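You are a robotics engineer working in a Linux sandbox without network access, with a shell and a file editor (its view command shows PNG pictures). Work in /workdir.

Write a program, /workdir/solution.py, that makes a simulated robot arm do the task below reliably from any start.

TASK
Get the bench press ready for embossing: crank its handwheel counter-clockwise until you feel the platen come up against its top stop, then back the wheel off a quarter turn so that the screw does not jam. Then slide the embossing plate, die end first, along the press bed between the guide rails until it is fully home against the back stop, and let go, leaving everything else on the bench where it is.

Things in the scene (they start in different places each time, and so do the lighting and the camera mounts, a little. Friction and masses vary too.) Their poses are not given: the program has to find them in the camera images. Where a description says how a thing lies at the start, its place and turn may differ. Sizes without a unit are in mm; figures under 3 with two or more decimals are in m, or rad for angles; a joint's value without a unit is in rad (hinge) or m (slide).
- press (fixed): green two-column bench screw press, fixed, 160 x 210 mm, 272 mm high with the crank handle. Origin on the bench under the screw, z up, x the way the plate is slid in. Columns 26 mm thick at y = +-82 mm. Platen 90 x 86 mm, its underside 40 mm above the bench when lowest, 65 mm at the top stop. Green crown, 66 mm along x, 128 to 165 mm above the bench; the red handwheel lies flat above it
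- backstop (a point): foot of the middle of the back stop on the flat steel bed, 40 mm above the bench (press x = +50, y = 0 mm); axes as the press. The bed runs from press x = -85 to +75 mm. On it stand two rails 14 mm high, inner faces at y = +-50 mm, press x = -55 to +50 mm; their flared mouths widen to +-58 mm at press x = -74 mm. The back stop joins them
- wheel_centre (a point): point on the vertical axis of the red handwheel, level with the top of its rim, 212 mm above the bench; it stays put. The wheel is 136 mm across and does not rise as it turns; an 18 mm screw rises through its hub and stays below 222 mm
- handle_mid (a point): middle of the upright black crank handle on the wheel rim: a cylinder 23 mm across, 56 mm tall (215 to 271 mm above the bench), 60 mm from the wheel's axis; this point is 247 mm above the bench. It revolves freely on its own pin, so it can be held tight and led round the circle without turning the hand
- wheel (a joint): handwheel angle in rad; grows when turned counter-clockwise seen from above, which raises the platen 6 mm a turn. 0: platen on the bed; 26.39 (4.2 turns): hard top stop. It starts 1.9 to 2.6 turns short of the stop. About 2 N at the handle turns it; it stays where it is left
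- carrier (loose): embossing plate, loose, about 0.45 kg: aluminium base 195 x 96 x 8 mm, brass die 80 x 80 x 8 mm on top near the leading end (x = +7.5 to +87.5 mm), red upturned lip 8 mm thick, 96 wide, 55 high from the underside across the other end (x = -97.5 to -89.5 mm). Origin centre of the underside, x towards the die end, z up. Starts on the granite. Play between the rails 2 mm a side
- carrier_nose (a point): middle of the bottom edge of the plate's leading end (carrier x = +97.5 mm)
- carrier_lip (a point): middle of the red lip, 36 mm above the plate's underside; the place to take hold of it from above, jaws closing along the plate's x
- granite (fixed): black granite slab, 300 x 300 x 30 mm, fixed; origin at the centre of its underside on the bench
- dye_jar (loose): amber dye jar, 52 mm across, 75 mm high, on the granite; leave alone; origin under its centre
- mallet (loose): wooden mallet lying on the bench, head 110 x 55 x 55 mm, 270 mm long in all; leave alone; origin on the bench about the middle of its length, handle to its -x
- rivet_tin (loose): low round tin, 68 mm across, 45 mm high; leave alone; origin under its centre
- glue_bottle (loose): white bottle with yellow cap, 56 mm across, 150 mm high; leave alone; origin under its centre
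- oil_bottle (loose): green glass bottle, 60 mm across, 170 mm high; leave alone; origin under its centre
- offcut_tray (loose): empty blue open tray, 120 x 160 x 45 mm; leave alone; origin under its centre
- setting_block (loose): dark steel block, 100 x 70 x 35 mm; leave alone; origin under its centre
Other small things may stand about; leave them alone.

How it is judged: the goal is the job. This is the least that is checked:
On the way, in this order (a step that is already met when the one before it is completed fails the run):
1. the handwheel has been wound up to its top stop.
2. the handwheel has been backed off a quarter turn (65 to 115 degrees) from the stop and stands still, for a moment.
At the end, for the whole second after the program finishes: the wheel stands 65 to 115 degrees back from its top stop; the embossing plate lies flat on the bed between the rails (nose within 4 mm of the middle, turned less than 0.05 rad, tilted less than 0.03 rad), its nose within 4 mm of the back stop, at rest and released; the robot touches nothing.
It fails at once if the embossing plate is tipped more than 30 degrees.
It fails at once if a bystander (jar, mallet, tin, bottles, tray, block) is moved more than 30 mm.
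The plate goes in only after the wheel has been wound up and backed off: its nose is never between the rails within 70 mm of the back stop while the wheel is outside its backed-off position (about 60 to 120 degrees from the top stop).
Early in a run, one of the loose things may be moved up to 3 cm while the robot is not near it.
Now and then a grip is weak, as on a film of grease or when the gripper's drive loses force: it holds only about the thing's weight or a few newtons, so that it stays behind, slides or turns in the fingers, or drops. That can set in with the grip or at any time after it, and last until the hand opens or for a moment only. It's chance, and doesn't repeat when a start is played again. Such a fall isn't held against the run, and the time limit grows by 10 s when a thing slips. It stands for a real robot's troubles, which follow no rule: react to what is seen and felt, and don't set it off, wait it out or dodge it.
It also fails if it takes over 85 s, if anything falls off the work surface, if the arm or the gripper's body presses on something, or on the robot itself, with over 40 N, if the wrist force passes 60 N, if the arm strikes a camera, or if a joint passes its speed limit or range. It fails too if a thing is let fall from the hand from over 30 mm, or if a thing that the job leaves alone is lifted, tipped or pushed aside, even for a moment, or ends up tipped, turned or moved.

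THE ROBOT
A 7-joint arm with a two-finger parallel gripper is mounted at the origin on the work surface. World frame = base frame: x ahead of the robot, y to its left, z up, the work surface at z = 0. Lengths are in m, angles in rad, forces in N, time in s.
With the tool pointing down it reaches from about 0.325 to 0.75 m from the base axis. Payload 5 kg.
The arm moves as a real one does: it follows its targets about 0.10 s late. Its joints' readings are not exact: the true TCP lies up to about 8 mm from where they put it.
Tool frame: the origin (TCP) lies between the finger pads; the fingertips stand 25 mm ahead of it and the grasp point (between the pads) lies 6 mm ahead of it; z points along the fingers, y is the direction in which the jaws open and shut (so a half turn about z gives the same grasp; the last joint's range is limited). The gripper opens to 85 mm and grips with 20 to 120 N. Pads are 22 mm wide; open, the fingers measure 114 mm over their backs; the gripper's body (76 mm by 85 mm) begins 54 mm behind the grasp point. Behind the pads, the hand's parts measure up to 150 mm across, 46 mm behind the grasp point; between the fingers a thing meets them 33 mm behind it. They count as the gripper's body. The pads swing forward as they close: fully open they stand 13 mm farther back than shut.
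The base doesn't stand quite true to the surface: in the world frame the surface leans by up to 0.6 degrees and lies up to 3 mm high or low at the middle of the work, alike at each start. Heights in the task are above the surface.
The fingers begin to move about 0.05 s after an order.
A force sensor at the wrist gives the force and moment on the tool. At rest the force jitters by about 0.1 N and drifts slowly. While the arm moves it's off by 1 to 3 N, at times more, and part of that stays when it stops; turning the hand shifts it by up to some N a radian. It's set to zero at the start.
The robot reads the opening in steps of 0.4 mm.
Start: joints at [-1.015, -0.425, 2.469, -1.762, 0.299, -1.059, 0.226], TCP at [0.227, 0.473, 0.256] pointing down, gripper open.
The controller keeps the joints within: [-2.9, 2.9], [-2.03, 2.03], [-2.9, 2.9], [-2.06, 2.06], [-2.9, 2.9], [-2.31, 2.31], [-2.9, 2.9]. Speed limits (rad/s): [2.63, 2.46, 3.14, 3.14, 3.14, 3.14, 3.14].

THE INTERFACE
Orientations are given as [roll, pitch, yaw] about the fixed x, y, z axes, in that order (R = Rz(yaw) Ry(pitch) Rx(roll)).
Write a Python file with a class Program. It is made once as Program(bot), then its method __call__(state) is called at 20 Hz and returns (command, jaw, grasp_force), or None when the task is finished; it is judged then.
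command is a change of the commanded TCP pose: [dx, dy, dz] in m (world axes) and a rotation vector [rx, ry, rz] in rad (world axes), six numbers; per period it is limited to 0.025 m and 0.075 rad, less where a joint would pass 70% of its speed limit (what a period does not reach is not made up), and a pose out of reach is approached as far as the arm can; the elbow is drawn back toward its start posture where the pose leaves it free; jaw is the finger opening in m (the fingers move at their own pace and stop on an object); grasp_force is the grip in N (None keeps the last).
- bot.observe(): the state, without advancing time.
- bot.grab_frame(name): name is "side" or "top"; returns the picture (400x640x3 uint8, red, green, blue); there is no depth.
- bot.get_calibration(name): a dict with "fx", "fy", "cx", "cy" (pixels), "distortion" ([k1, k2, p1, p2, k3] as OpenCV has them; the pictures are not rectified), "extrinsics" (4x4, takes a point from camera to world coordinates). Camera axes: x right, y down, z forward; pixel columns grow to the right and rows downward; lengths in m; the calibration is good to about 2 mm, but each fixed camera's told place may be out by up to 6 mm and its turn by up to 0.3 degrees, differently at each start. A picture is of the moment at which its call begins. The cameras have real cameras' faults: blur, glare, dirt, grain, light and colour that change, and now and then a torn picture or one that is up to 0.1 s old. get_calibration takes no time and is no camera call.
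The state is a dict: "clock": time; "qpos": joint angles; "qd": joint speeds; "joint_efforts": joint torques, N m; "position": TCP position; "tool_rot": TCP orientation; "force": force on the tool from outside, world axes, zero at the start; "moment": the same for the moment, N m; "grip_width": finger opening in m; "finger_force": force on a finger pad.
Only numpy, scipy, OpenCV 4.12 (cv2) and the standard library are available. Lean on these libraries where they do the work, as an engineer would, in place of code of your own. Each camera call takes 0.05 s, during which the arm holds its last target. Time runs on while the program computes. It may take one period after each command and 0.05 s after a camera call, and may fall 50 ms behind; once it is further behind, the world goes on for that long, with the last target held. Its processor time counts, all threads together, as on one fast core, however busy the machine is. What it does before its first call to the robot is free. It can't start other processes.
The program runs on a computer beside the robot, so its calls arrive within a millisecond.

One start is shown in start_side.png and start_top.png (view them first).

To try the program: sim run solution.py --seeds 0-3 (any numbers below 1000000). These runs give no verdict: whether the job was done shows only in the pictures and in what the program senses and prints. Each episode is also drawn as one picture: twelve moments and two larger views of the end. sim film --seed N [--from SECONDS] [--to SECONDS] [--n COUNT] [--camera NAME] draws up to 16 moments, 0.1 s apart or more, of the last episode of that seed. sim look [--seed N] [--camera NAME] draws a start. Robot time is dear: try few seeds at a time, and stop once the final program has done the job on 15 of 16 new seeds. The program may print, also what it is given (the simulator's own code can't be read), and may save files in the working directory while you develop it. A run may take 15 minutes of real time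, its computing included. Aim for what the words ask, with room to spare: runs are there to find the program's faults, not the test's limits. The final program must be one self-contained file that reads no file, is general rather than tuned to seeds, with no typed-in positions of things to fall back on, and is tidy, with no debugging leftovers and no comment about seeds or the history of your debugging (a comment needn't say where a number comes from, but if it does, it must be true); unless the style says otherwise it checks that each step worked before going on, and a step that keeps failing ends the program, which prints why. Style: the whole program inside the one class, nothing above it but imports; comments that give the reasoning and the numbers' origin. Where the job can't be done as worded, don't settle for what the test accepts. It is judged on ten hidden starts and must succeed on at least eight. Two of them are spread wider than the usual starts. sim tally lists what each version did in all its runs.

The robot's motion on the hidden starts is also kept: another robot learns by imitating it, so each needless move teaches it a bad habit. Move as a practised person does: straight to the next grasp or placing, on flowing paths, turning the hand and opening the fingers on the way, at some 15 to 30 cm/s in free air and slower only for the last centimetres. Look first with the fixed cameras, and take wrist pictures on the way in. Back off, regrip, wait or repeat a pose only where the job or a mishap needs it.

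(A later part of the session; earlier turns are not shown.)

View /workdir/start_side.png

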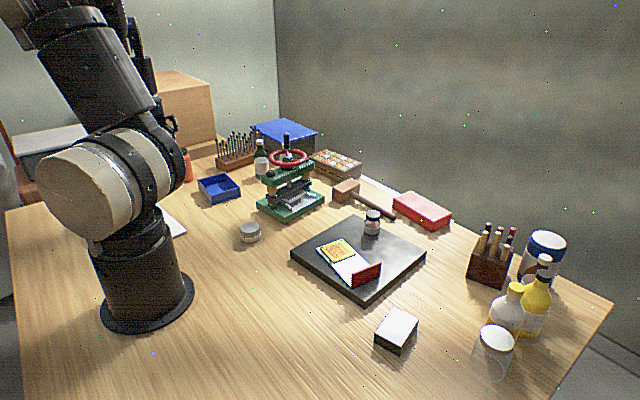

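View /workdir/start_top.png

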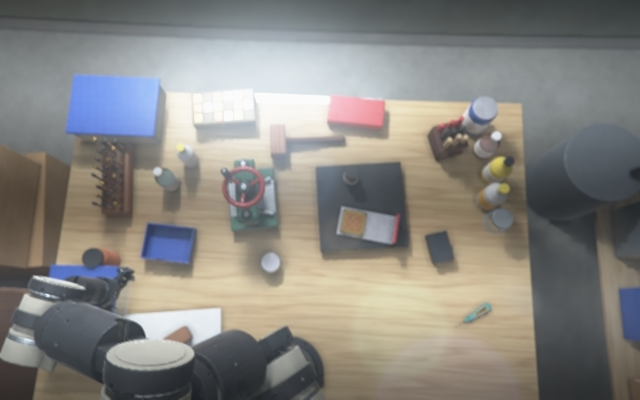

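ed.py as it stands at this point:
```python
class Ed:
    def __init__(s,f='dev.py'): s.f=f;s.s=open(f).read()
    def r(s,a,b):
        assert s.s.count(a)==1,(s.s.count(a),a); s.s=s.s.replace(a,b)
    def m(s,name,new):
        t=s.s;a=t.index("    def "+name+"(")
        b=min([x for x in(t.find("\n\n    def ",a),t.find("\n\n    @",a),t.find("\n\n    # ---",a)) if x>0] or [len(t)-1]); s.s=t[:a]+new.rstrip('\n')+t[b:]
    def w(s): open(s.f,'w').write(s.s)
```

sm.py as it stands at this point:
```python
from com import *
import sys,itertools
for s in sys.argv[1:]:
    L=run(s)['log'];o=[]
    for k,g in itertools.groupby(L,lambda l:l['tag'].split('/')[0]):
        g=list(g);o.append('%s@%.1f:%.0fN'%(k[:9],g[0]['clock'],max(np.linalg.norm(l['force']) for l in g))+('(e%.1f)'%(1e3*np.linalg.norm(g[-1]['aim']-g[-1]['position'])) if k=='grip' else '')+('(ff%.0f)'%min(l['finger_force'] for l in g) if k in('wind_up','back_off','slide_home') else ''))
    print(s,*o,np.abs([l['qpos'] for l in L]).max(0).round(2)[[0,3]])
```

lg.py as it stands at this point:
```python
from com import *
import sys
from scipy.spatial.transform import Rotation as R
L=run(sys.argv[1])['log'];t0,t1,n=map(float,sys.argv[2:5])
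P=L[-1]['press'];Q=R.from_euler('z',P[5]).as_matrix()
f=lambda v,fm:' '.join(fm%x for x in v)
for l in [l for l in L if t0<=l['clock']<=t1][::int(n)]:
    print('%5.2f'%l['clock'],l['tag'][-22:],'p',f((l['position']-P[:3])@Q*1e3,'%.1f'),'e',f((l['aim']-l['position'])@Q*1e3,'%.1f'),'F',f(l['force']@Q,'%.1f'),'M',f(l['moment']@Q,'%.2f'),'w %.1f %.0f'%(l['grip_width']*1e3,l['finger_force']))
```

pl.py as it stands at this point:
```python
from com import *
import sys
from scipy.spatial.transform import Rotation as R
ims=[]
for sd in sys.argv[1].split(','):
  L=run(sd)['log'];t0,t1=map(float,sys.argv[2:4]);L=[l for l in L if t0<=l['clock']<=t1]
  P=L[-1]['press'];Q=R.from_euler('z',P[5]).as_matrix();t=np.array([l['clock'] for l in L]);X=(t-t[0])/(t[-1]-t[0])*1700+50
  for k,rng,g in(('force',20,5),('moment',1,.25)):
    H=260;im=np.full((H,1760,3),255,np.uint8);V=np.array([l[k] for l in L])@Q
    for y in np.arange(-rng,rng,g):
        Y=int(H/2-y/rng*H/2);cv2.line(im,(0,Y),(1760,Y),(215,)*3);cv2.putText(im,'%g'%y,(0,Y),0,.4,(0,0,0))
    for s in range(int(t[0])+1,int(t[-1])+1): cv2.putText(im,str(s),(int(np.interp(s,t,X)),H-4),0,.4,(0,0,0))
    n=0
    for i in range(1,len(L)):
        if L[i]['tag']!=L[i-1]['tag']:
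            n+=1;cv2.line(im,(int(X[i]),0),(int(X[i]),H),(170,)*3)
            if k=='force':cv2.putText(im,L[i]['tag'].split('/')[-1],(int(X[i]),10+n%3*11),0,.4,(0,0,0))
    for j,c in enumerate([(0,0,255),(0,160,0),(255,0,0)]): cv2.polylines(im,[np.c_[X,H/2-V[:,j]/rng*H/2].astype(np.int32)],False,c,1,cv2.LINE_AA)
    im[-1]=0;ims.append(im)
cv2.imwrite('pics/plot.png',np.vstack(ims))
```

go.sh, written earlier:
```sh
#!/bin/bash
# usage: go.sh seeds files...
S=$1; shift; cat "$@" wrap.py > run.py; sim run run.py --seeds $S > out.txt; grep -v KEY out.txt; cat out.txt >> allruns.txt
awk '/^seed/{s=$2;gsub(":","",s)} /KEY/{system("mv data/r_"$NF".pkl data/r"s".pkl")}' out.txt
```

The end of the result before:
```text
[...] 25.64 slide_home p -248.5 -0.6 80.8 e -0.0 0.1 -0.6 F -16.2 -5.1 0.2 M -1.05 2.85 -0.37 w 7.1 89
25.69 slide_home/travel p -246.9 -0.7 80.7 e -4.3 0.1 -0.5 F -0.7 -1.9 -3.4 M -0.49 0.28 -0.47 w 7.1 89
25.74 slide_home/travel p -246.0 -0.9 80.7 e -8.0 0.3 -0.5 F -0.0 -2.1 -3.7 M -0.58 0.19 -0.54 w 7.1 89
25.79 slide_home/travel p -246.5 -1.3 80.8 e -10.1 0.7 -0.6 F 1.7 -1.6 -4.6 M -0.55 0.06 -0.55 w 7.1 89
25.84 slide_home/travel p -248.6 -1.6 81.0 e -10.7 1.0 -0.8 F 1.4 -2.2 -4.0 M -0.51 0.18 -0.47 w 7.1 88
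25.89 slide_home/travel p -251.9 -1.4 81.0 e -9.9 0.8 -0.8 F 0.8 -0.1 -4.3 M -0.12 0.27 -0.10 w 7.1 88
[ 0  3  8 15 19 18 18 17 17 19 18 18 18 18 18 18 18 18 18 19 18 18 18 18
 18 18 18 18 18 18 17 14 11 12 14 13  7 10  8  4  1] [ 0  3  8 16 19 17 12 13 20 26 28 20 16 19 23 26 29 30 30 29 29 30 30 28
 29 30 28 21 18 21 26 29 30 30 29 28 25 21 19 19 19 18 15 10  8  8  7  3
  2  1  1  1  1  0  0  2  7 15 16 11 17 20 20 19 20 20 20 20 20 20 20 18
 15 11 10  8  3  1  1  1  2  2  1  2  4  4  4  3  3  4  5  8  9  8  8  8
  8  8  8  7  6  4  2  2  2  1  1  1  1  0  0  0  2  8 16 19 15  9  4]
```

```bash
cd /workdir; python3 - <<'E'
from ed import Ed
e=Ed()
e.r("Speed within 1 rad/s","Speed within 1.3 rad/s"); e.r("0.55 * run[-1]","0.73 * run[-1]")
e.m('grip','''    def grip(self, thickness, squeeze):
        """Close on a thing. If one finger arrives first, the opening tells how far off centre the hand is."""
        self.squeeze, self.jaw = 20, min(self.jaw, thickness + 0.024)
        yield from self.halt()
        self.tare()
        jaws = self.aim_rot.apply([0, 1, 0])
        centred = False
        while self.jaw > thickness - 0.004:
            push, slack = self.force @ jaws, self.state["grip_width"] - thickness
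            if not centred and abs(push) > 1.2 and slack > 0.003:  # less than turns the wheel
                centred, self.jaw = True, self.state["grip_width"]
                for _ in range(3):
                    yield self.step(self.aim + np.sign(push) * slack / 6 * jaws)
            self.jaw -= 0.003
            yield self.step()
        self.squeeze, self.jaw = squeeze, 0.0
        for _ in range(4):  # the pads swing forward as they bite: give way to that
            yield self.step(self.aim + 2e-5 * (self.force @ jaws) * jaws + 6e-6 * self.force[2] * self.UP)
''')
e.r("1.2e-5 * outward * out","2e-5 * outward * out")
e.r("lag a gain of 0.03 mm/N a period oscillates, so a third of that is used.","lag an upright gain of 0.03 mm/N a period oscillates, so about a third of that is used.")
a=e.s.index("    def wheel_seen_astray");b=e.s.index("    # ------------------------------------------------------------------ the plate");e.s=e.s[:a]+e.s[b:]
a=e.s.index("            # The wheel is in clear view");b=e.s.index("            yield from self.grip(0.008");e.s=e.s[:a]+e.s[b:]
e.r('''    def back_off(self):
''','''    def back_off(self):
        """A quarter turn back. While the handle is between the 22 mm pads it is within 11 degrees of the hand."""
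''')
e.r('''        self.jaw = 0.026
        yield self.step()
''','')
e.r("self.jaw = 0.055","self.jaw = 0.05")
e.r("        self.jaw = 0.07\n","        self.jaw = 0.062\n")
e.r('''            yield from self.grip(0.008, self.PLATE_GRIP)
''','''            yield from self.grip(0.008, self.PLATE_GRIP)
            # Tilting the hand shifts the sensor's zero, and the plate is carried level.
            if level_zero is None or not self.plate_is_tilted():
                level_zero = self.zero
            self.zero = level_zero
''')
e.r('''        self.locate_plate()
        for _ in range(self.TRIES):
            yield''','''        self.locate_plate()
        level_zero = None
        for _ in range(self.TRIES):
            yield''')
e.r("np.abs(self.plate[3:5]).max() > 0.05:","self.plate_is_tilted():")
e.r("    def has_plate(self):",'''    def plate_is_tilted(self):
        return np.abs(self.plate[3:5]).max() > 0.05

    def has_plate(self):''')
e.r('''        if not (yield from self.travel(self.route(), level, speed=0.2, end_speed=0.02, abort=slipped)):
            return False
''','''        arrived = yield from self.travel(self.route(), level, speed=0.2, end_speed=0.02, abort=slipped)
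        if self.in_press(self.pos)[0] < self.ENTRY - 0.005:
            return False
''')
e.r("            if not self.grip_is_firm():  # the nose has dropped on to the bed, and the plate can still be pushed\n","            if not (arrived and self.grip_is_firm()):  # the nose has sunk on to the bed, and can be pushed on\n")
e.m('slide_home','''    def slide_home(self):
        """Push the plate along the bed, giving way to rails and bed, until the back stop is felt."""
        forward = self.radial(self.press[5])
        across = np.cross(self.UP, forward)
        speed, snags, brushed = 0, 0, False
        while self.has_plate():
            left = self.HOME - self.in_press(self.pos)[0]
            near = abs(left) < 0.009
            if -self.force @ forward > (7 if near else 12) or left < -0.009:
                print("home", self.in_press(self.pos) * 1e3, left * 1e3, np.degrees((self.aim_rot * self.hand(self.press).inv()).as_rotvec()[2]))  #DBG
                yield self.step(self.aim + (self.pos - self.aim) @ forward * forward)
                if near:
                    return True
                speed, snags = 0, snags + 1
                if snags > 10:  # giving way has not freed it: draw it right out
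                    out = self.aim + (self.ENTRY - 0.025 - self.in_press(self.aim)[0]) * forward
                    yield from self.travel([out], self.aim_rot, speed=0.06)
                    return False
            # A rail's push on the nose shows far more cleanly in the moment than in the force.
            # At the first brush the middle is at least the 2 mm of play away.
            rub = self.beyond(self.moment[2], 0.06)
            sideways = np.clip(1.5e-3 * rub, -6e-4, 6e-4)
            if not brushed and abs(rub) > 0.04:
                brushed, sideways = True, 0.0015 * np.sign(rub)
            # What remains of the moment about the middle of the engaged length means a skewed plate.
            skew = self.moment[2] - (self.NOSE - max(0.105 - left, 0) / 2) * (self.force @ across)
            swing = np.clip(2e-3 * self.beyond(skew, 0.4), -1e-3, 1e-3)
            # Between the whole weight (-4.5 N) and none is normal, give or take the sensor's error.
            rise = np.clip(2e-5 * self.beyond(self.force[2] + 2.5, 4), -3e-4, 3e-4)
            yield self.step(self.aim + speed * self.DT * forward + sideways * across + rise * self.UP,
                            Rotation.from_rotvec(swing * self.UP) * self.aim_rot)
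            # Gently through the flared mouth (the first 20 of 124 mm) and over the last 8 mm.
            pace = 0.08 if left < 0.104 else 0.03 if abs(rub) < 0.04 else 0.008
            speed = min(speed + 0.015, pace, 0.012 + 2.5 * max(left - 0.008, 0))
        return False
''')
e.r("one camera can tell to about 3 mm","one camera can tell to some 6 mm"); e.r("self.HOME - 0.007","self.HOME - 0.012")
e.r("if score > 0.95:","if score > 0.7:")
e.w()
e=Ed('wrap.py')
e.r("    def _tag(s):",'''    def run(s):
        yield from super().run()
        a,sc=s.find_handle(0,6.28); print('CHECK wheel back',np.degrees(s.wrap(s.press[5]+s.STOP-a)),sc)
    def _tag(s):''');e.r("n[2:]","n[3:]");e.w()
E
./go.sh 3-7 dev.py; python3 sm.py 3 4 5 6 7
```

```text
seed 3: ran (28.67 s, 0.12 s of it while the program computed)
  peaks (forces smoothed over 0.04 s; joint_speed as a share of its limit): {'wrist_N': 26.79, 'joint_speed': 0.56}
  printed:
    survey 1.446 0.914 1.111
    hand [ 4.057 -2.923 -0.   ] 1.176
    axis0 [ -1.533   6.425 257.151]
    stop -2.48 12.416
    felt [-2.868  9.217]
    plate [ 0.569 -0.399  0.075  0.     0.     1.601] [-3.903  8.926 -0.497] 1.371
    route 0.0 0.079
    touch 2.486 0.392
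    home [-143.94    -1.562   87.632] 2.94 -0.0
    seen [-5.371  0.006 85.   ] 1.056
    Done: the wheel is backed off and the plate is home.
    CHECK wheel back 93.078 1.166
seed 4: ran (31.88 s, 0.13 s of it while the program computed)
  peaks (forces smoothed over 0.04 s; joint_speed as a share of its limit): {'wrist_N': 37.7, 'joint_speed': 0.53}
  printed:
    survey 1.483 1.079 1.421
    hand [ 1.319 -0.714 -0.   ] 1.041
    axis0 [  1.868   6.608 256.67 ]
    stop -1.532 9.023
    felt [2.368 7.365]
    plate [ 0.491 -0.375  0.069  0.     0.     1.327] [ 6.112  6.302 -5.577] 1.242
    route 0.0 0.067
    The plate slipped or stuck: taking hold again.
    askew [ 0.491 -0.375  0.071  0.     0.     1.327] [ 0.493 -0.374  0.067 -0.061 -0.012  1.346] 0.895
    lagging [ 4.425  5.911 -2.201]
    route 0.0 0.068
    touch -6.175 0.4
    home [-142.716   -5.217   78.651] 1.716 -0.0
    seen [-7.372 -0.027 85.   ] 1.02
    Done: the wheel is backed off and the plate is home.
    CHECK wheel back 92.679 1.444
seed 5: ran (27.72 s, 0.12 s of it while the program computed)
  peaks (forces smoothed over 0.04 s; joint_speed as a share of its limit): {'wrist_N': 34.59, 'joint_speed': 0.51}
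  printed:
    survey 1.371 1.08 1.731
    hand [ 1.276 -0.788 -0.   ] 1.16
    axis0 [ -1.218   0.882 257.113]
    stop -1.144 10.863
    felt [0.058 2.423]
    plate [ 0.371 -0.353  0.072  0.     0.     1.305] [ 1.978  2.216 -2.76 ] 1.217
    route 0.0 0.042
    touch 2.056 0.297
    home [-141.999   -1.552   87.354] 0.999 0.0
    seen [-4.236 -0.639 85.   ] 0.943
    Done: the wheel is backed off and the plate is home.
    CHECK wheel back 90.407 1.724
seed 6: ran (32.42 s, 0.12 s of it while the program computed)
  peaks (forces smoothed over 0.04 s; joint_speed as a share of its limit): {'wrist_N': 40.41, 'joint_speed': 0.5}
  printed:
    survey 1.404 1.013 0.911
    hand [ 1.28  -0.783 -0.   ] 1.242
    axis0 [ -0.703   1.725 257.352]
    stop -3.516 13.154
    felt [-1.753  7.348]
    plate [ 0.483 -0.336  0.071  0.     0.     1.793] [-0.997  9.243 -4.213] 1.304
    The plate slipped or stuck: taking hold again.
    askew [ 0.554 -0.111  0.086  0.     0.     1.529] [ 0.555 -0.112  0.078 -0.021 -0.04   1.524] 0.824
    touch 4.912 0.341
    home [-144.29     1.343   90.472] 3.29 -0.0
    seen [-2.28  -0.628 85.   ] 0.988
    Done: the wheel is backed off and the plate is home.
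    CHECK wheel back 93.653 1.457
seed 7: ran (27.58 s, 0.08 s of it while the program computed)
  peaks (forces smoothed over 0.04 s; joint_speed as a share of its limit): {'wrist_N': 46.68, 'joint_speed': 0.29}
  printed:
    survey 1.437 1.038 2.028
    hand [-0.826  0.564  0.   ] 1.037
    axis0 [  2.319   1.622 257.428]
    stop -2.426 9.401
    felt [0.752 4.712]
    plate [ 0.536 -0.268  0.071  0.     0.     1.534] [-1.029  7.887 -3.59 ] 1.345
    route 0.0 0.07
    touch -1.773 0.262
    home [-140.154   -1.964   83.474] -0.846 0.0
    seen [-3.5   -0.011 85.   ] 1.059
    Done: the wheel is backed off and the plate is home.
    CHECK wheel back 93.647 1.826
seed 3 drawn, picture: /workdir/pics/film_26_3.png
seed 4 drawn, picture: /workdir/pics/film_26_4.png
seed 5 drawn, picture: /workdir/pics/film_26_5.png
seed 6 drawn, picture: /workdir/pics/film_26_6.png
seed 7 drawn, picture: /workdir/pics/film_26_7.png
5 run
3 take_hand@0.0:18N wind_up@4.9:27N(ff20) back_off@13.1:23N(ff21) @14.7:6N reach_lip@14.7:10N grip@19.7:6N(e0.5) bring_to_@20.6:7N slide_hom@23.5:15N(ff88) release@26.3:17N reach@26.4:2N @27.2:1N [2.12 2.02]
4 take_hand@0.0:20N wind_up@4.6:38N(ff21) back_off@12.4:27N(ff21) @14.0:20N reach_lip@14.1:21N grip@19.1:8N(e0.5) bring_to_@20.0:3N recover_p@20.1:3N reach_lip@20.6:3N grip@21.3:6N(e4.1) bring_to_@22.2:7N slide_hom@26.5:7N(ff88) release@29.5:17N reach@29.6:2N @30.4:1N [2.12 2.06]
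5 take_hand@0.0:10N wind_up@4.5:29N(ff20) back_off@11.8:20N(ff20) @13.4:4N reach_lip@13.5:9N grip@18.4:37N(e2.3) bring_to_@19.3:15N slide_hom@22.4:9N(ff88) release@25.3:13N reach@25.5:2N @26.3:1N [2.21 2.06]
6 take_hand@0.0:19N wind_up@4.8:39N(ff21) back_off@11.6:28N(ff21) @13.2:3N reach_lip@13.3:7N grip@18.0:5N(e0.5) bring_to_@18.9:51N recover_p@21.1:39N reach_lip@22.9:2N grip@23.4:25N(e1.1) bring_to_@24.3:9N slide_hom@27.3:16N(ff88) release@30.0:17N reach@30.2:2N @31.0:1N [2.19 1.97]
7 take_hand@0.0:27N wind_up@4.8:30N(ff20) back_off@12.8:26N(ff20) @14.4:6N reach_lip@14.5:10N grip@18.2:36N(e0.9) bring_to_@19.3:5N slide_hom@22.1:9N(ff88) release@25.2:12N reach@25.3:2N @26.1:1N [2.88 1.8 ]
```

```bash
cd /workdir; python3 lg.py 6 19.5 22.9 2; echo; python3 lg.py 4 19.5 23.4 3; echo; python3 lg.py 7 18.5 19.4 1; echo; python3 lg.py 5 18.4 19.7 2; echo; python3 lg.py 4 13.7 14.8 1;  python3 pl.py 4,6 0 60; sim film --seed 6 --from 19 --to 23.5 --n 6
```

View /workdir/pics/plot.png

```text
19.52 bring_to_bed/travel p -498.8 57.3 149.7 e 6.4 -0.3 11.3 F -1.1 -0.1 -3.0 M -0.08 0.37 0.03 w 7.1 88
19.62 bring_to_bed/travel p -495.5 56.7 160.5 e 9.4 -1.4 3.4 F -0.9 -1.0 -2.1 M -0.10 0.37 0.02 w 7.1 88
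19.72 bring_to_bed/travel p -490.5 55.8 165.1 e 16.8 -3.7 -1.2 F -1.0 -1.3 -2.0 M -0.13 0.40 0.02 w 7.1 88
19.82 bring_to_bed/travel p -481.1 54.5 164.1 e 25.7 -7.2 -0.1 F -1.8 -0.8 -4.1 M -0.04 0.50 0.04 w 7.1 88
19.92 bring_to_bed/travel p -464.0 50.7 161.9 e 27.9 -8.5 2.0 F -0.8 0.1 -5.2 M -0.07 0.44 0.04 w 7.1 88
20.02 bring_to_bed/travel p -444.0 45.3 161.8 e 27.3 -8.2 2.2 F -0.5 -1.0 -2.8 M -0.07 0.38 0.03 w 7.1 88
20.12 bring_to_bed/travel p -424.2 39.6 162.8 e 26.8 -7.5 1.2 F -1.1 -0.8 -3.5 M -0.07 0.38 0.04 w 7.1 88
20.22 bring_to_bed/travel p -404.9 34.3 163.4 e 26.8 -7.3 0.5 F -1.3 -0.4 -3.0 M -0.07 0.39 0.03 w 7.1 88
20.32 bring_to_bed/travel p -385.7 29.3 163.5 e 26.9 -7.4 0.5 F 0.6 -0.0 -4.8 M -0.06 0.38 0.03 w 7.1 88
20.42 bring_to_bed/travel p -366.4 24.3 163.3 e 26.9 -7.5 0.6 F -0.5 -1.4 -3.9 M -0.05 0.39 0.02 w 7.1 88
20.52 bring_to_bed/travel p -347.1 19.3 163.2 e 26.2 -7.3 0.7 F -0.0 -0.1 -4.0 M -0.04 0.38 0.03 w 7.1 88
20.62 bring_to_bed/travel p -327.9 14.3 163.3 e 22.5 -6.4 0.7 F -0.9 0.4 -3.8 M -0.07 0.36 0.03 w 7.1 88
20.72 bring_to_bed/travel p -310.1 10.3 163.0 e 16.8 -5.4 0.3 F -0.4 -0.4 -3.4 M -0.03 0.33 0.05 w 7.1 88
20.82 bring_to_bed/travel p -295.6 6.8 162.9 e 12.5 -4.3 -7.6 F -1.0 -0.3 -3.5 M -0.05 0.26 0.02 w 7.1 88
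20.92 bring_to_bed/travel p -286.2 2.6 160.4 e 11.3 -1.7 -21.2 F -0.5 -0.8 -2.0 M -0.07 0.33 0.02 w 7.1 88
21.02 bring_to_bed/travel p -278.9 -0.1 149.3 e 8.6 0.5 -25.5 F -1.3 -0.4 -2.7 M -0.07 0.34 0.02 w 7.1 88
21.12 recover_plate/halt p -272.6 -0.7 133.0 e -3.1 0.3 8.1 F -2.6 5.8 38.6 M -0.29 0.80 -0.13 w 7.1 96
21.22 recover_plate/halt p -267.8 3.5 130.0 e -7.9 -4.0 11.2 F 0.8 1.6 -6.2 M 0.31 0.26 0.15 w 7.1 90
21.32 recover_plate/travel p -272.7 -0.5 138.4 e -3.0 0.1 2.0 F -0.2 -1.7 -3.7 M -0.10 0.36 0.01 w 7.1 90
21.42 recover_plate/travel p -277.7 -1.5 143.6 e 2.0 1.0 -7.9 F -1.2 -1.0 -3.1 M -0.01 0.45 0.02 w 7.1 90
21.52 recover_plate/travel p -279.0 -1.9 142.5 e 3.3 1.4 -11.7 F -0.8 -1.2 -3.0 M -0.01 0.39 0.02 w 7.1 90
21.62 recover_plate/travel p -277.5 -1.0 135.3 e 1.8 0.6 -9.4 F -1.4 -0.7 -3.5 M 0.03 0.37 0.03 w 7.1 90
21.72 recover_plate/travel p -275.4 0.1 127.3 e -0.3 -0.6 -6.2 F 0.9 4.0 9.8 M -0.02 0.25 0.10 w 7.1 91
21.82 recover_plate/travel p -274.3 0.2 121.4 e -1.4 -0.6 -5.2 F -0.0 -0.4 -3.8 M 0.07 0.36 0.05 w 7.1 90
21.92 recover_plate/travel p -274.8 0.2 117.1 e -0.9 -0.6 -5.8 F -0.0 -0.4 -3.6 M 0.03 0.38 0.03 w 7.1 90
22.02 recover_plate/travel p -275.5 -0.3 113.4 e -0.2 -0.1 -7.0 F -0.7 -0.7 -3.8 M 0.01 0.38 0.03 w 7.1 90
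22.12 recover_plate/travel p -275.8 -0.7 109.2 e 0.1 0.2 -7.6 F -1.1 -0.2 -4.0 M 0.01 0.39 0.02 w 7.1 90
22.22 recover_plate/travel p -275.7 -0.6 104.2 e -0.0 0.1 -7.5 F -0.7 -0.6 -3.7 M 0.02 0.39 0.03 w 7.1 90
22.32 recover_plate/travel p -275.5 -0.4 98.9 e -0.2 -0.0 -7.1 F -0.9 0.3 -4.0 M 0.03 0.38 0.03 w 7.1 90
22.42 recover_plate/travel p -275.4 -0.4 93.9 e -0.3 -0.1 -6.9 F -1.5 -0.9 -4.1 M 0.04 0.36 0.00 w 7.1 90
22.52 recover_plate/travel p -275.3 -0.7 89.2 e -0.4 0.2 -7.1 F -2.8 -0.8 7.4 M 0.38 -1.18 0.09 w 7.1 91
22.62 recover_plate/travel p -275.4 -1.1 84.8 e 0.0 0.0 0.0 F -5.7 -0.6 15.1 M 0.69 -2.22 0.21 w 7.1 103
22.72 recover_plate/release p -274.9 -0.6 81.4 e -0.5 -0.5 3.4 F -6.3 -1.4 18.5 M 0.62 -2.74 0.08 w 7.1 121
22.82 recover_plate/release p -274.0 -0.3 82.6 e -1.4 -0.8 2.2 F -0.4 -0.7 -0.0 M -0.02 0.03 0.02 w 20.2 0

19.53 grip p -657.6 -85.2 70.5 e 0.6 0.2 -1.5 F 1.2 0.1 0.3 M -0.01 -0.04 -0.01 w 23.2 0
19.68 grip p -657.0 -85.0 69.6 e 0.1 0.1 -0.6 F 1.3 -0.3 0.1 M -0.03 -0.05 -0.01 w 14.2 0
19.83 grip p -656.7 -85.1 69.2 e -0.3 0.2 -0.1 F 0.4 -0.7 1.9 M -0.05 -0.48 -0.16 w 7.9 20
19.98 grip p -656.6 -85.1 69.3 e -0.4 0.2 -0.2 F 1.6 -1.5 1.2 M -0.32 -0.75 -0.24 w 7.1 88
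20.13 recover_plate/halt p -656.5 -84.8 69.5 e -0.5 -0.1 1.2 F 1.1 -0.9 0.2 M -0.21 -0.53 -0.20 w 7.5 35
20.28 recover_plate/travel p -656.8 -84.9 71.1 e -0.2 -0.0 -0.4 F 1.6 -0.1 -2.0 M -0.01 -0.19 -0.02 w 7.5 34
20.43 recover_plate/release p -657.0 -84.8 71.2 e 0.0 -0.1 -0.5 F 1.3 -0.0 -0.1 M -0.00 -0.04 -0.01 w 13.5 0
20.58 reach_lip/reach/travel p -656.7 -84.9 70.8 e 0.1 -0.2 -0.9 F 1.0 -0.1 0.1 M 0.00 -0.04 -0.02 w 35.9 0
20.88 reach_lip/reach/travel p -652.0 -88.8 68.4 e -3.1 2.8 -1.7 F 1.4 -0.8 0.1 M -0.08 -0.05 -0.01 w 44.9 0
21.03 reach_lip/reach/halt p -656.0 -84.2 67.4 e 0.9 -1.9 -0.6 F 0.3 2.0 0.4 M 0.10 0.04 -0.02 w 44.9 0
21.18 reach_lip/reach/travel p -657.0 -86.2 68.6 e 0.7 0.3 -1.0 F 1.4 0.3 -0.0 M 0.03 -0.02 -0.01 w 44.9 0
21.33 grip/halt p -652.0 -87.2 65.7 e -3.1 1.2 1.0 F 1.3 0.4 -0.3 M 0.04 -0.03 -0.01 w 44.9 0
21.48 grip/halt p -649.9 -87.1 63.6 e -5.2 1.0 3.1 F 1.5 0.2 0.1 M 0.03 -0.04 -0.00 w 32.5 0
21.63 grip p -650.8 -86.5 64.1 e -4.2 0.5 2.7 F 1.1 0.0 0.1 M 0.04 -0.03 -0.02 w 29.2 0
21.78 grip p -651.7 -86.3 64.8 e -3.3 0.2 2.0 F 0.3 0.2 -0.6 M 0.06 0.14 -0.03 w 20.2 0
21.93 grip p -651.8 -86.4 64.8 e -3.3 0.4 1.9 F 1.3 -0.0 0.4 M 0.04 -0.03 -0.00 w 11.2 0
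22.08 grip p -651.6 -86.8 64.9 e -3.5 0.8 1.9 F 0.0 0.6 3.7 M 0.11 0.38 -0.01 w 7.1 88
22.23 bring_to_bed/travel p -651.5 -86.8 64.9 e -3.6 0.7 2.8 F 0.8 -1.0 3.0 M -0.13 0.30 -0.00 w 7.1 88
22.38 bring_to_bed/travel p -650.9 -86.1 65.5 e -4.2 0.0 12.8 F 1.6 -1.3 -5.7 M 0.06 0.37 -0.02 w 7.1 88
22.53 bring_to_bed/travel p -652.4 -85.0 75.8 e -2.7 -1.0 14.5 F 1.9 -0.2 -5.6 M 0.08 0.41 -0.01 w 7.1 88
22.68 bring_to_bed/travel p -653.0 -86.8 90.2 e -2.1 0.7 12.0 F 0.2 -0.5 -4.8 M 0.02 0.41 -0.01 w 7.1 88
22.83 bring_to_bed/travel p -650.8 -87.4 100.9 e -4.3 1.3 10.4 F 0.7 0.4 -4.8 M -0.02 0.37 -0.02 w 7.1 88
22.98 bring_to_bed/travel p -650.4 -87.4 109.6 e -3.4 1.7 3.4 F 0.9 0.2 -4.5 M -0.02 0.34 -0.01 w 7.1 88
23.13 bring_to_bed/travel p -651.0 -86.2 112.4 e 11.2 3.6 0.6 F -0.2 -0.1 -4.3 M -0.03 0.54 -0.02 w 7.1 88
23.28 bring_to_bed/travel p -635.6 -81.0 108.5 e 22.9 4.6 4.5 F 0.9 -0.4 -5.1 M -0.02 0.50 -0.01 w 7.1 88

18.53 grip p -474.9 -19.3 72.1 e -0.5 0.6 -1.3 F -0.5 -0.1 0.2 M -0.00 0.01 -0.01 w 29.2 0
18.58 grip p -474.8 -19.5 72.4 e -0.6 0.8 -1.6 F -0.8 0.1 0.1 M 0.00 0.03 -0.00 w 26.2 0
18.63 grip p -474.8 -19.6 72.5 e -0.6 0.9 -1.7 F -0.8 0.1 -0.0 M -0.01 0.01 -0.01 w 23.2 0
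18.68 grip p -474.8 -19.6 72.5 e -0.6 0.9 -1.7 F -0.8 0.1 -0.1 M -0.01 0.02 -0.01 w 20.2 0
18.73 grip p -474.8 -19.6 72.5 e -0.6 0.9 -1.7 F -0.8 0.2 -0.0 M -0.01 0.02 0.00 w 17.2 0
18.78 grip p -474.8 -19.6 72.5 e -1.6 0.8 -1.7 F -2.2 0.1 0.1 M -0.04 0.22 -0.02 w 14.2 1
18.83 grip p -474.8 -19.6 72.5 e -2.7 0.7 -1.7 F -0.8 -0.0 0.0 M -0.00 0.03 -0.01 w 11.2 0
18.88 grip p -474.6 -19.6 72.4 e -3.9 0.6 -1.6 F -0.4 0.2 0.1 M 0.00 0.01 -0.01 w 14.2 0
18.93 grip p -474.9 -19.7 72.3 e -3.6 0.8 -1.5 F -0.4 0.3 0.3 M 0.01 0.01 -0.01 w 14.2 0
18.98 grip p -476.0 -19.8 72.3 e -2.5 0.8 -1.5 F -0.5 -0.0 -0.1 M -0.01 0.01 -0.00 w 14.2 0
19.03 grip p -477.6 -19.6 72.1 e -0.9 0.6 -1.3 F 1.2 -0.9 1.9 M -0.12 -0.46 -0.04 w 11.2 1
19.08 grip p -478.7 -19.2 71.5 e 0.2 0.3 -0.7 F 1.9 -1.1 5.5 M -0.11 -0.53 -0.06 w 8.2 3
19.13 grip p -479.1 -19.3 71.2 e 0.6 0.4 -0.2 F 2.2 2.6 36.0 M 0.58 -0.94 -0.24 w 7.9 20
19.18 grip p -479.1 -19.6 71.4 e 0.7 0.6 -0.3 F 0.6 -0.5 24.4 M 0.03 -0.96 -0.20 w 7.1 88
19.23 grip p -479.1 -19.6 71.5 e 0.7 0.6 -0.3 F -2.8 -1.4 7.0 M -0.30 -0.32 -0.20 w 7.1 88
19.28 grip p -479.1 -19.6 71.5 e 0.6 0.6 -0.3 F -1.8 -0.9 1.6 M -0.20 -0.44 -0.16 w 7.1 88
19.33 bring_to_bed/travel p -479.0 -19.6 71.5 e 0.6 0.6 1.2 F -1.5 -1.1 1.7 M -0.20 -0.47 -0.14 w 7.1 88
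19.38 bring_to_bed/travel p -479.0 -19.6 71.5 e 0.6 0.6 3.1 F -1.0 -1.7 3.9 M -0.32 -0.57 -0.15 w 7.1 88

18.42 grip/halt p -567.4 158.6 71.5 e -2.3 0.5 0.0 F -0.1 -1.5 -0.2 M -0.09 0.01 -0.03 w 50.1 0
18.52 grip/halt p -566.9 158.5 69.5 e -2.7 0.6 2.0 F -0.7 -1.2 -0.7 M -0.05 0.03 -0.02 w 44.1 0
18.62 grip p -568.5 158.4 71.1 e -1.1 0.7 0.4 F -0.2 -0.8 0.5 M -0.06 0.02 -0.02 w 32.2 0
18.72 grip p -570.1 158.3 73.0 e 0.5 0.8 -1.4 F -0.4 -1.1 0.1 M -0.07 0.03 -0.04 w 29.2 0
18.82 grip p -570.7 158.3 73.6 e 1.1 0.8 -2.1 F -0.4 -1.1 -0.1 M -0.08 0.04 -0.03 w 23.2 0
18.92 grip p -570.8 158.4 73.5 e 1.1 0.7 -2.0 F -0.4 -1.1 -0.1 M -0.06 0.02 -0.02 w 17.2 0
19.02 grip p -570.8 158.5 73.5 e 1.2 0.6 -2.0 F -0.3 -1.1 0.0 M -0.07 0.04 -0.03 w 11.2 0
19.12 grip p -570.8 158.4 73.5 e 1.2 0.7 -1.9 F -0.5 -1.5 8.9 M -0.06 -0.45 -0.10 w 7.9 20
19.22 grip p -570.9 158.3 73.6 e 1.5 0.7 -1.7 F 4.4 -1.4 25.8 M -0.15 -1.63 -0.15 w 6.7 88
19.32 bring_to_bed/travel p -570.9 158.3 73.6 e 1.6 0.7 0.0 F 2.5 -2.3 15.0 M -0.31 -1.29 -0.13 w 6.7 88
19.42 bring_to_bed/travel p -570.6 158.5 73.8 e 1.4 0.4 6.3 F -1.6 -1.8 1.3 M -0.20 -0.44 -0.14 w 6.7 88
19.52 bring_to_bed/travel p -568.7 160.1 76.1 e 1.1 -2.1 17.6 F -0.6 -1.3 -5.6 M -0.03 0.42 -0.06 w 6.7 88
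19.62 bring_to_bed/travel p -565.4 161.3 84.6 e 2.7 -6.0 22.1 F 1.3 -0.4 -5.5 M 0.06 0.37 -0.01 w 6.7 88

13.73 back_off p 58.6 -11.8 256.2 e -1.6 -6.1 1.3 F 4.4 1.2 1.3 M 0.03 -1.13 -0.01 w 22.4 25
13.78 back_off p 58.0 -14.4 256.3 e -1.3 -4.9 1.2 F 5.1 1.0 -3.6 M -0.03 -1.27 -0.02 w 22.4 25
13.83 back_off p 57.4 -16.5 256.4 e -0.9 -3.7 0.9 F 5.9 -0.2 -9.8 M -0.13 -1.39 -0.02 w 22.4 24
13.88 back_off p 56.9 -18.1 256.5 e -0.4 -2.4 0.6 F 6.2 -0.1 -15.5 M -0.17 -1.42 -0.02 w 22.4 24
13.93 back_off p 56.5 -19.3 256.5 e 0.1 -1.3 0.4 F 5.9 -0.2 -19.1 M -0.20 -1.36 -0.01 w 22.4 24
13.98 back_off p 56.3 -19.9 256.6 e 0.4 -0.7 0.2 F 5.0 0.0 -19.6 M -0.14 -1.16 -0.02 w 22.4 23
14.03  p 56.3 -20.1 256.6 e 0.4 -0.5 0.2 F 3.1 0.5 -19.8 M -0.05 -0.86 -0.02 w 22.4 23
14.08 reach_lip/reach/travel p 56.4 -20.1 256.6 e 0.3 -0.5 2.5 F 0.0 -2.4 -20.6 M -0.57 -0.25 -0.01 w 22.4 23
14.43 reach_lip/reach/travel p 57.0 -20.6 257.6 e -0.4 0.0 3.8 F 1.4 -0.1 -0.0 M 0.00 -0.05 -0.00 w 50.1 0
14.48 reach_lip/reach/travel p 57.0 -20.5 257.9 e -0.4 -0.1 6.8 F 1.3 -0.4 0.1 M -0.02 -0.04 -0.02 w 50.1 0
14.53 reach_lip/reach/travel p 56.9 -20.1 259.2 e -0.5 -0.4 11.6 F 1.0 -0.3 0.3 M -0.01 -0.04 -0.02 w 50.1 0
14.58 reach_lip/reach/travel p 57.0 -19.7 261.4 e -1.1 -0.6 17.2 F 1.3 0.0 0.1 M -0.01 -0.05 -0.01 w 50.1 0
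14.63 reach_lip/reach/travel p 57.0 -19.5 265.1 e -2.1 -0.5 22.9 F 1.7 0.0 -0.5 M -0.01 -0.06 -0.02 w 50.1 0
14.68 reach_lip/reach/travel p 56.5 -19.4 270.9 e -3.4 0.1 27.5 F 1.8 0.4 -1.4 M -0.02 -0.05 -0.02 w 50.1 0
14.73 reach_lip/reach/travel p 55.8 -19.4 278.8 e -5.1 1.0 29.2 F 1.7 -0.0 -1.2 M -0.01 -0.07 -0.01 w 50.1 0
14.78 reach_lip/reach/travel p 54.5 -19.4 288.2 e -7.2 2.3 28.2 F 0.9 -0.3 -0.9 M -0.00 -0.05 -0.01 w 50.1 0
picture: /workdir/pics/part_2_6.png
```

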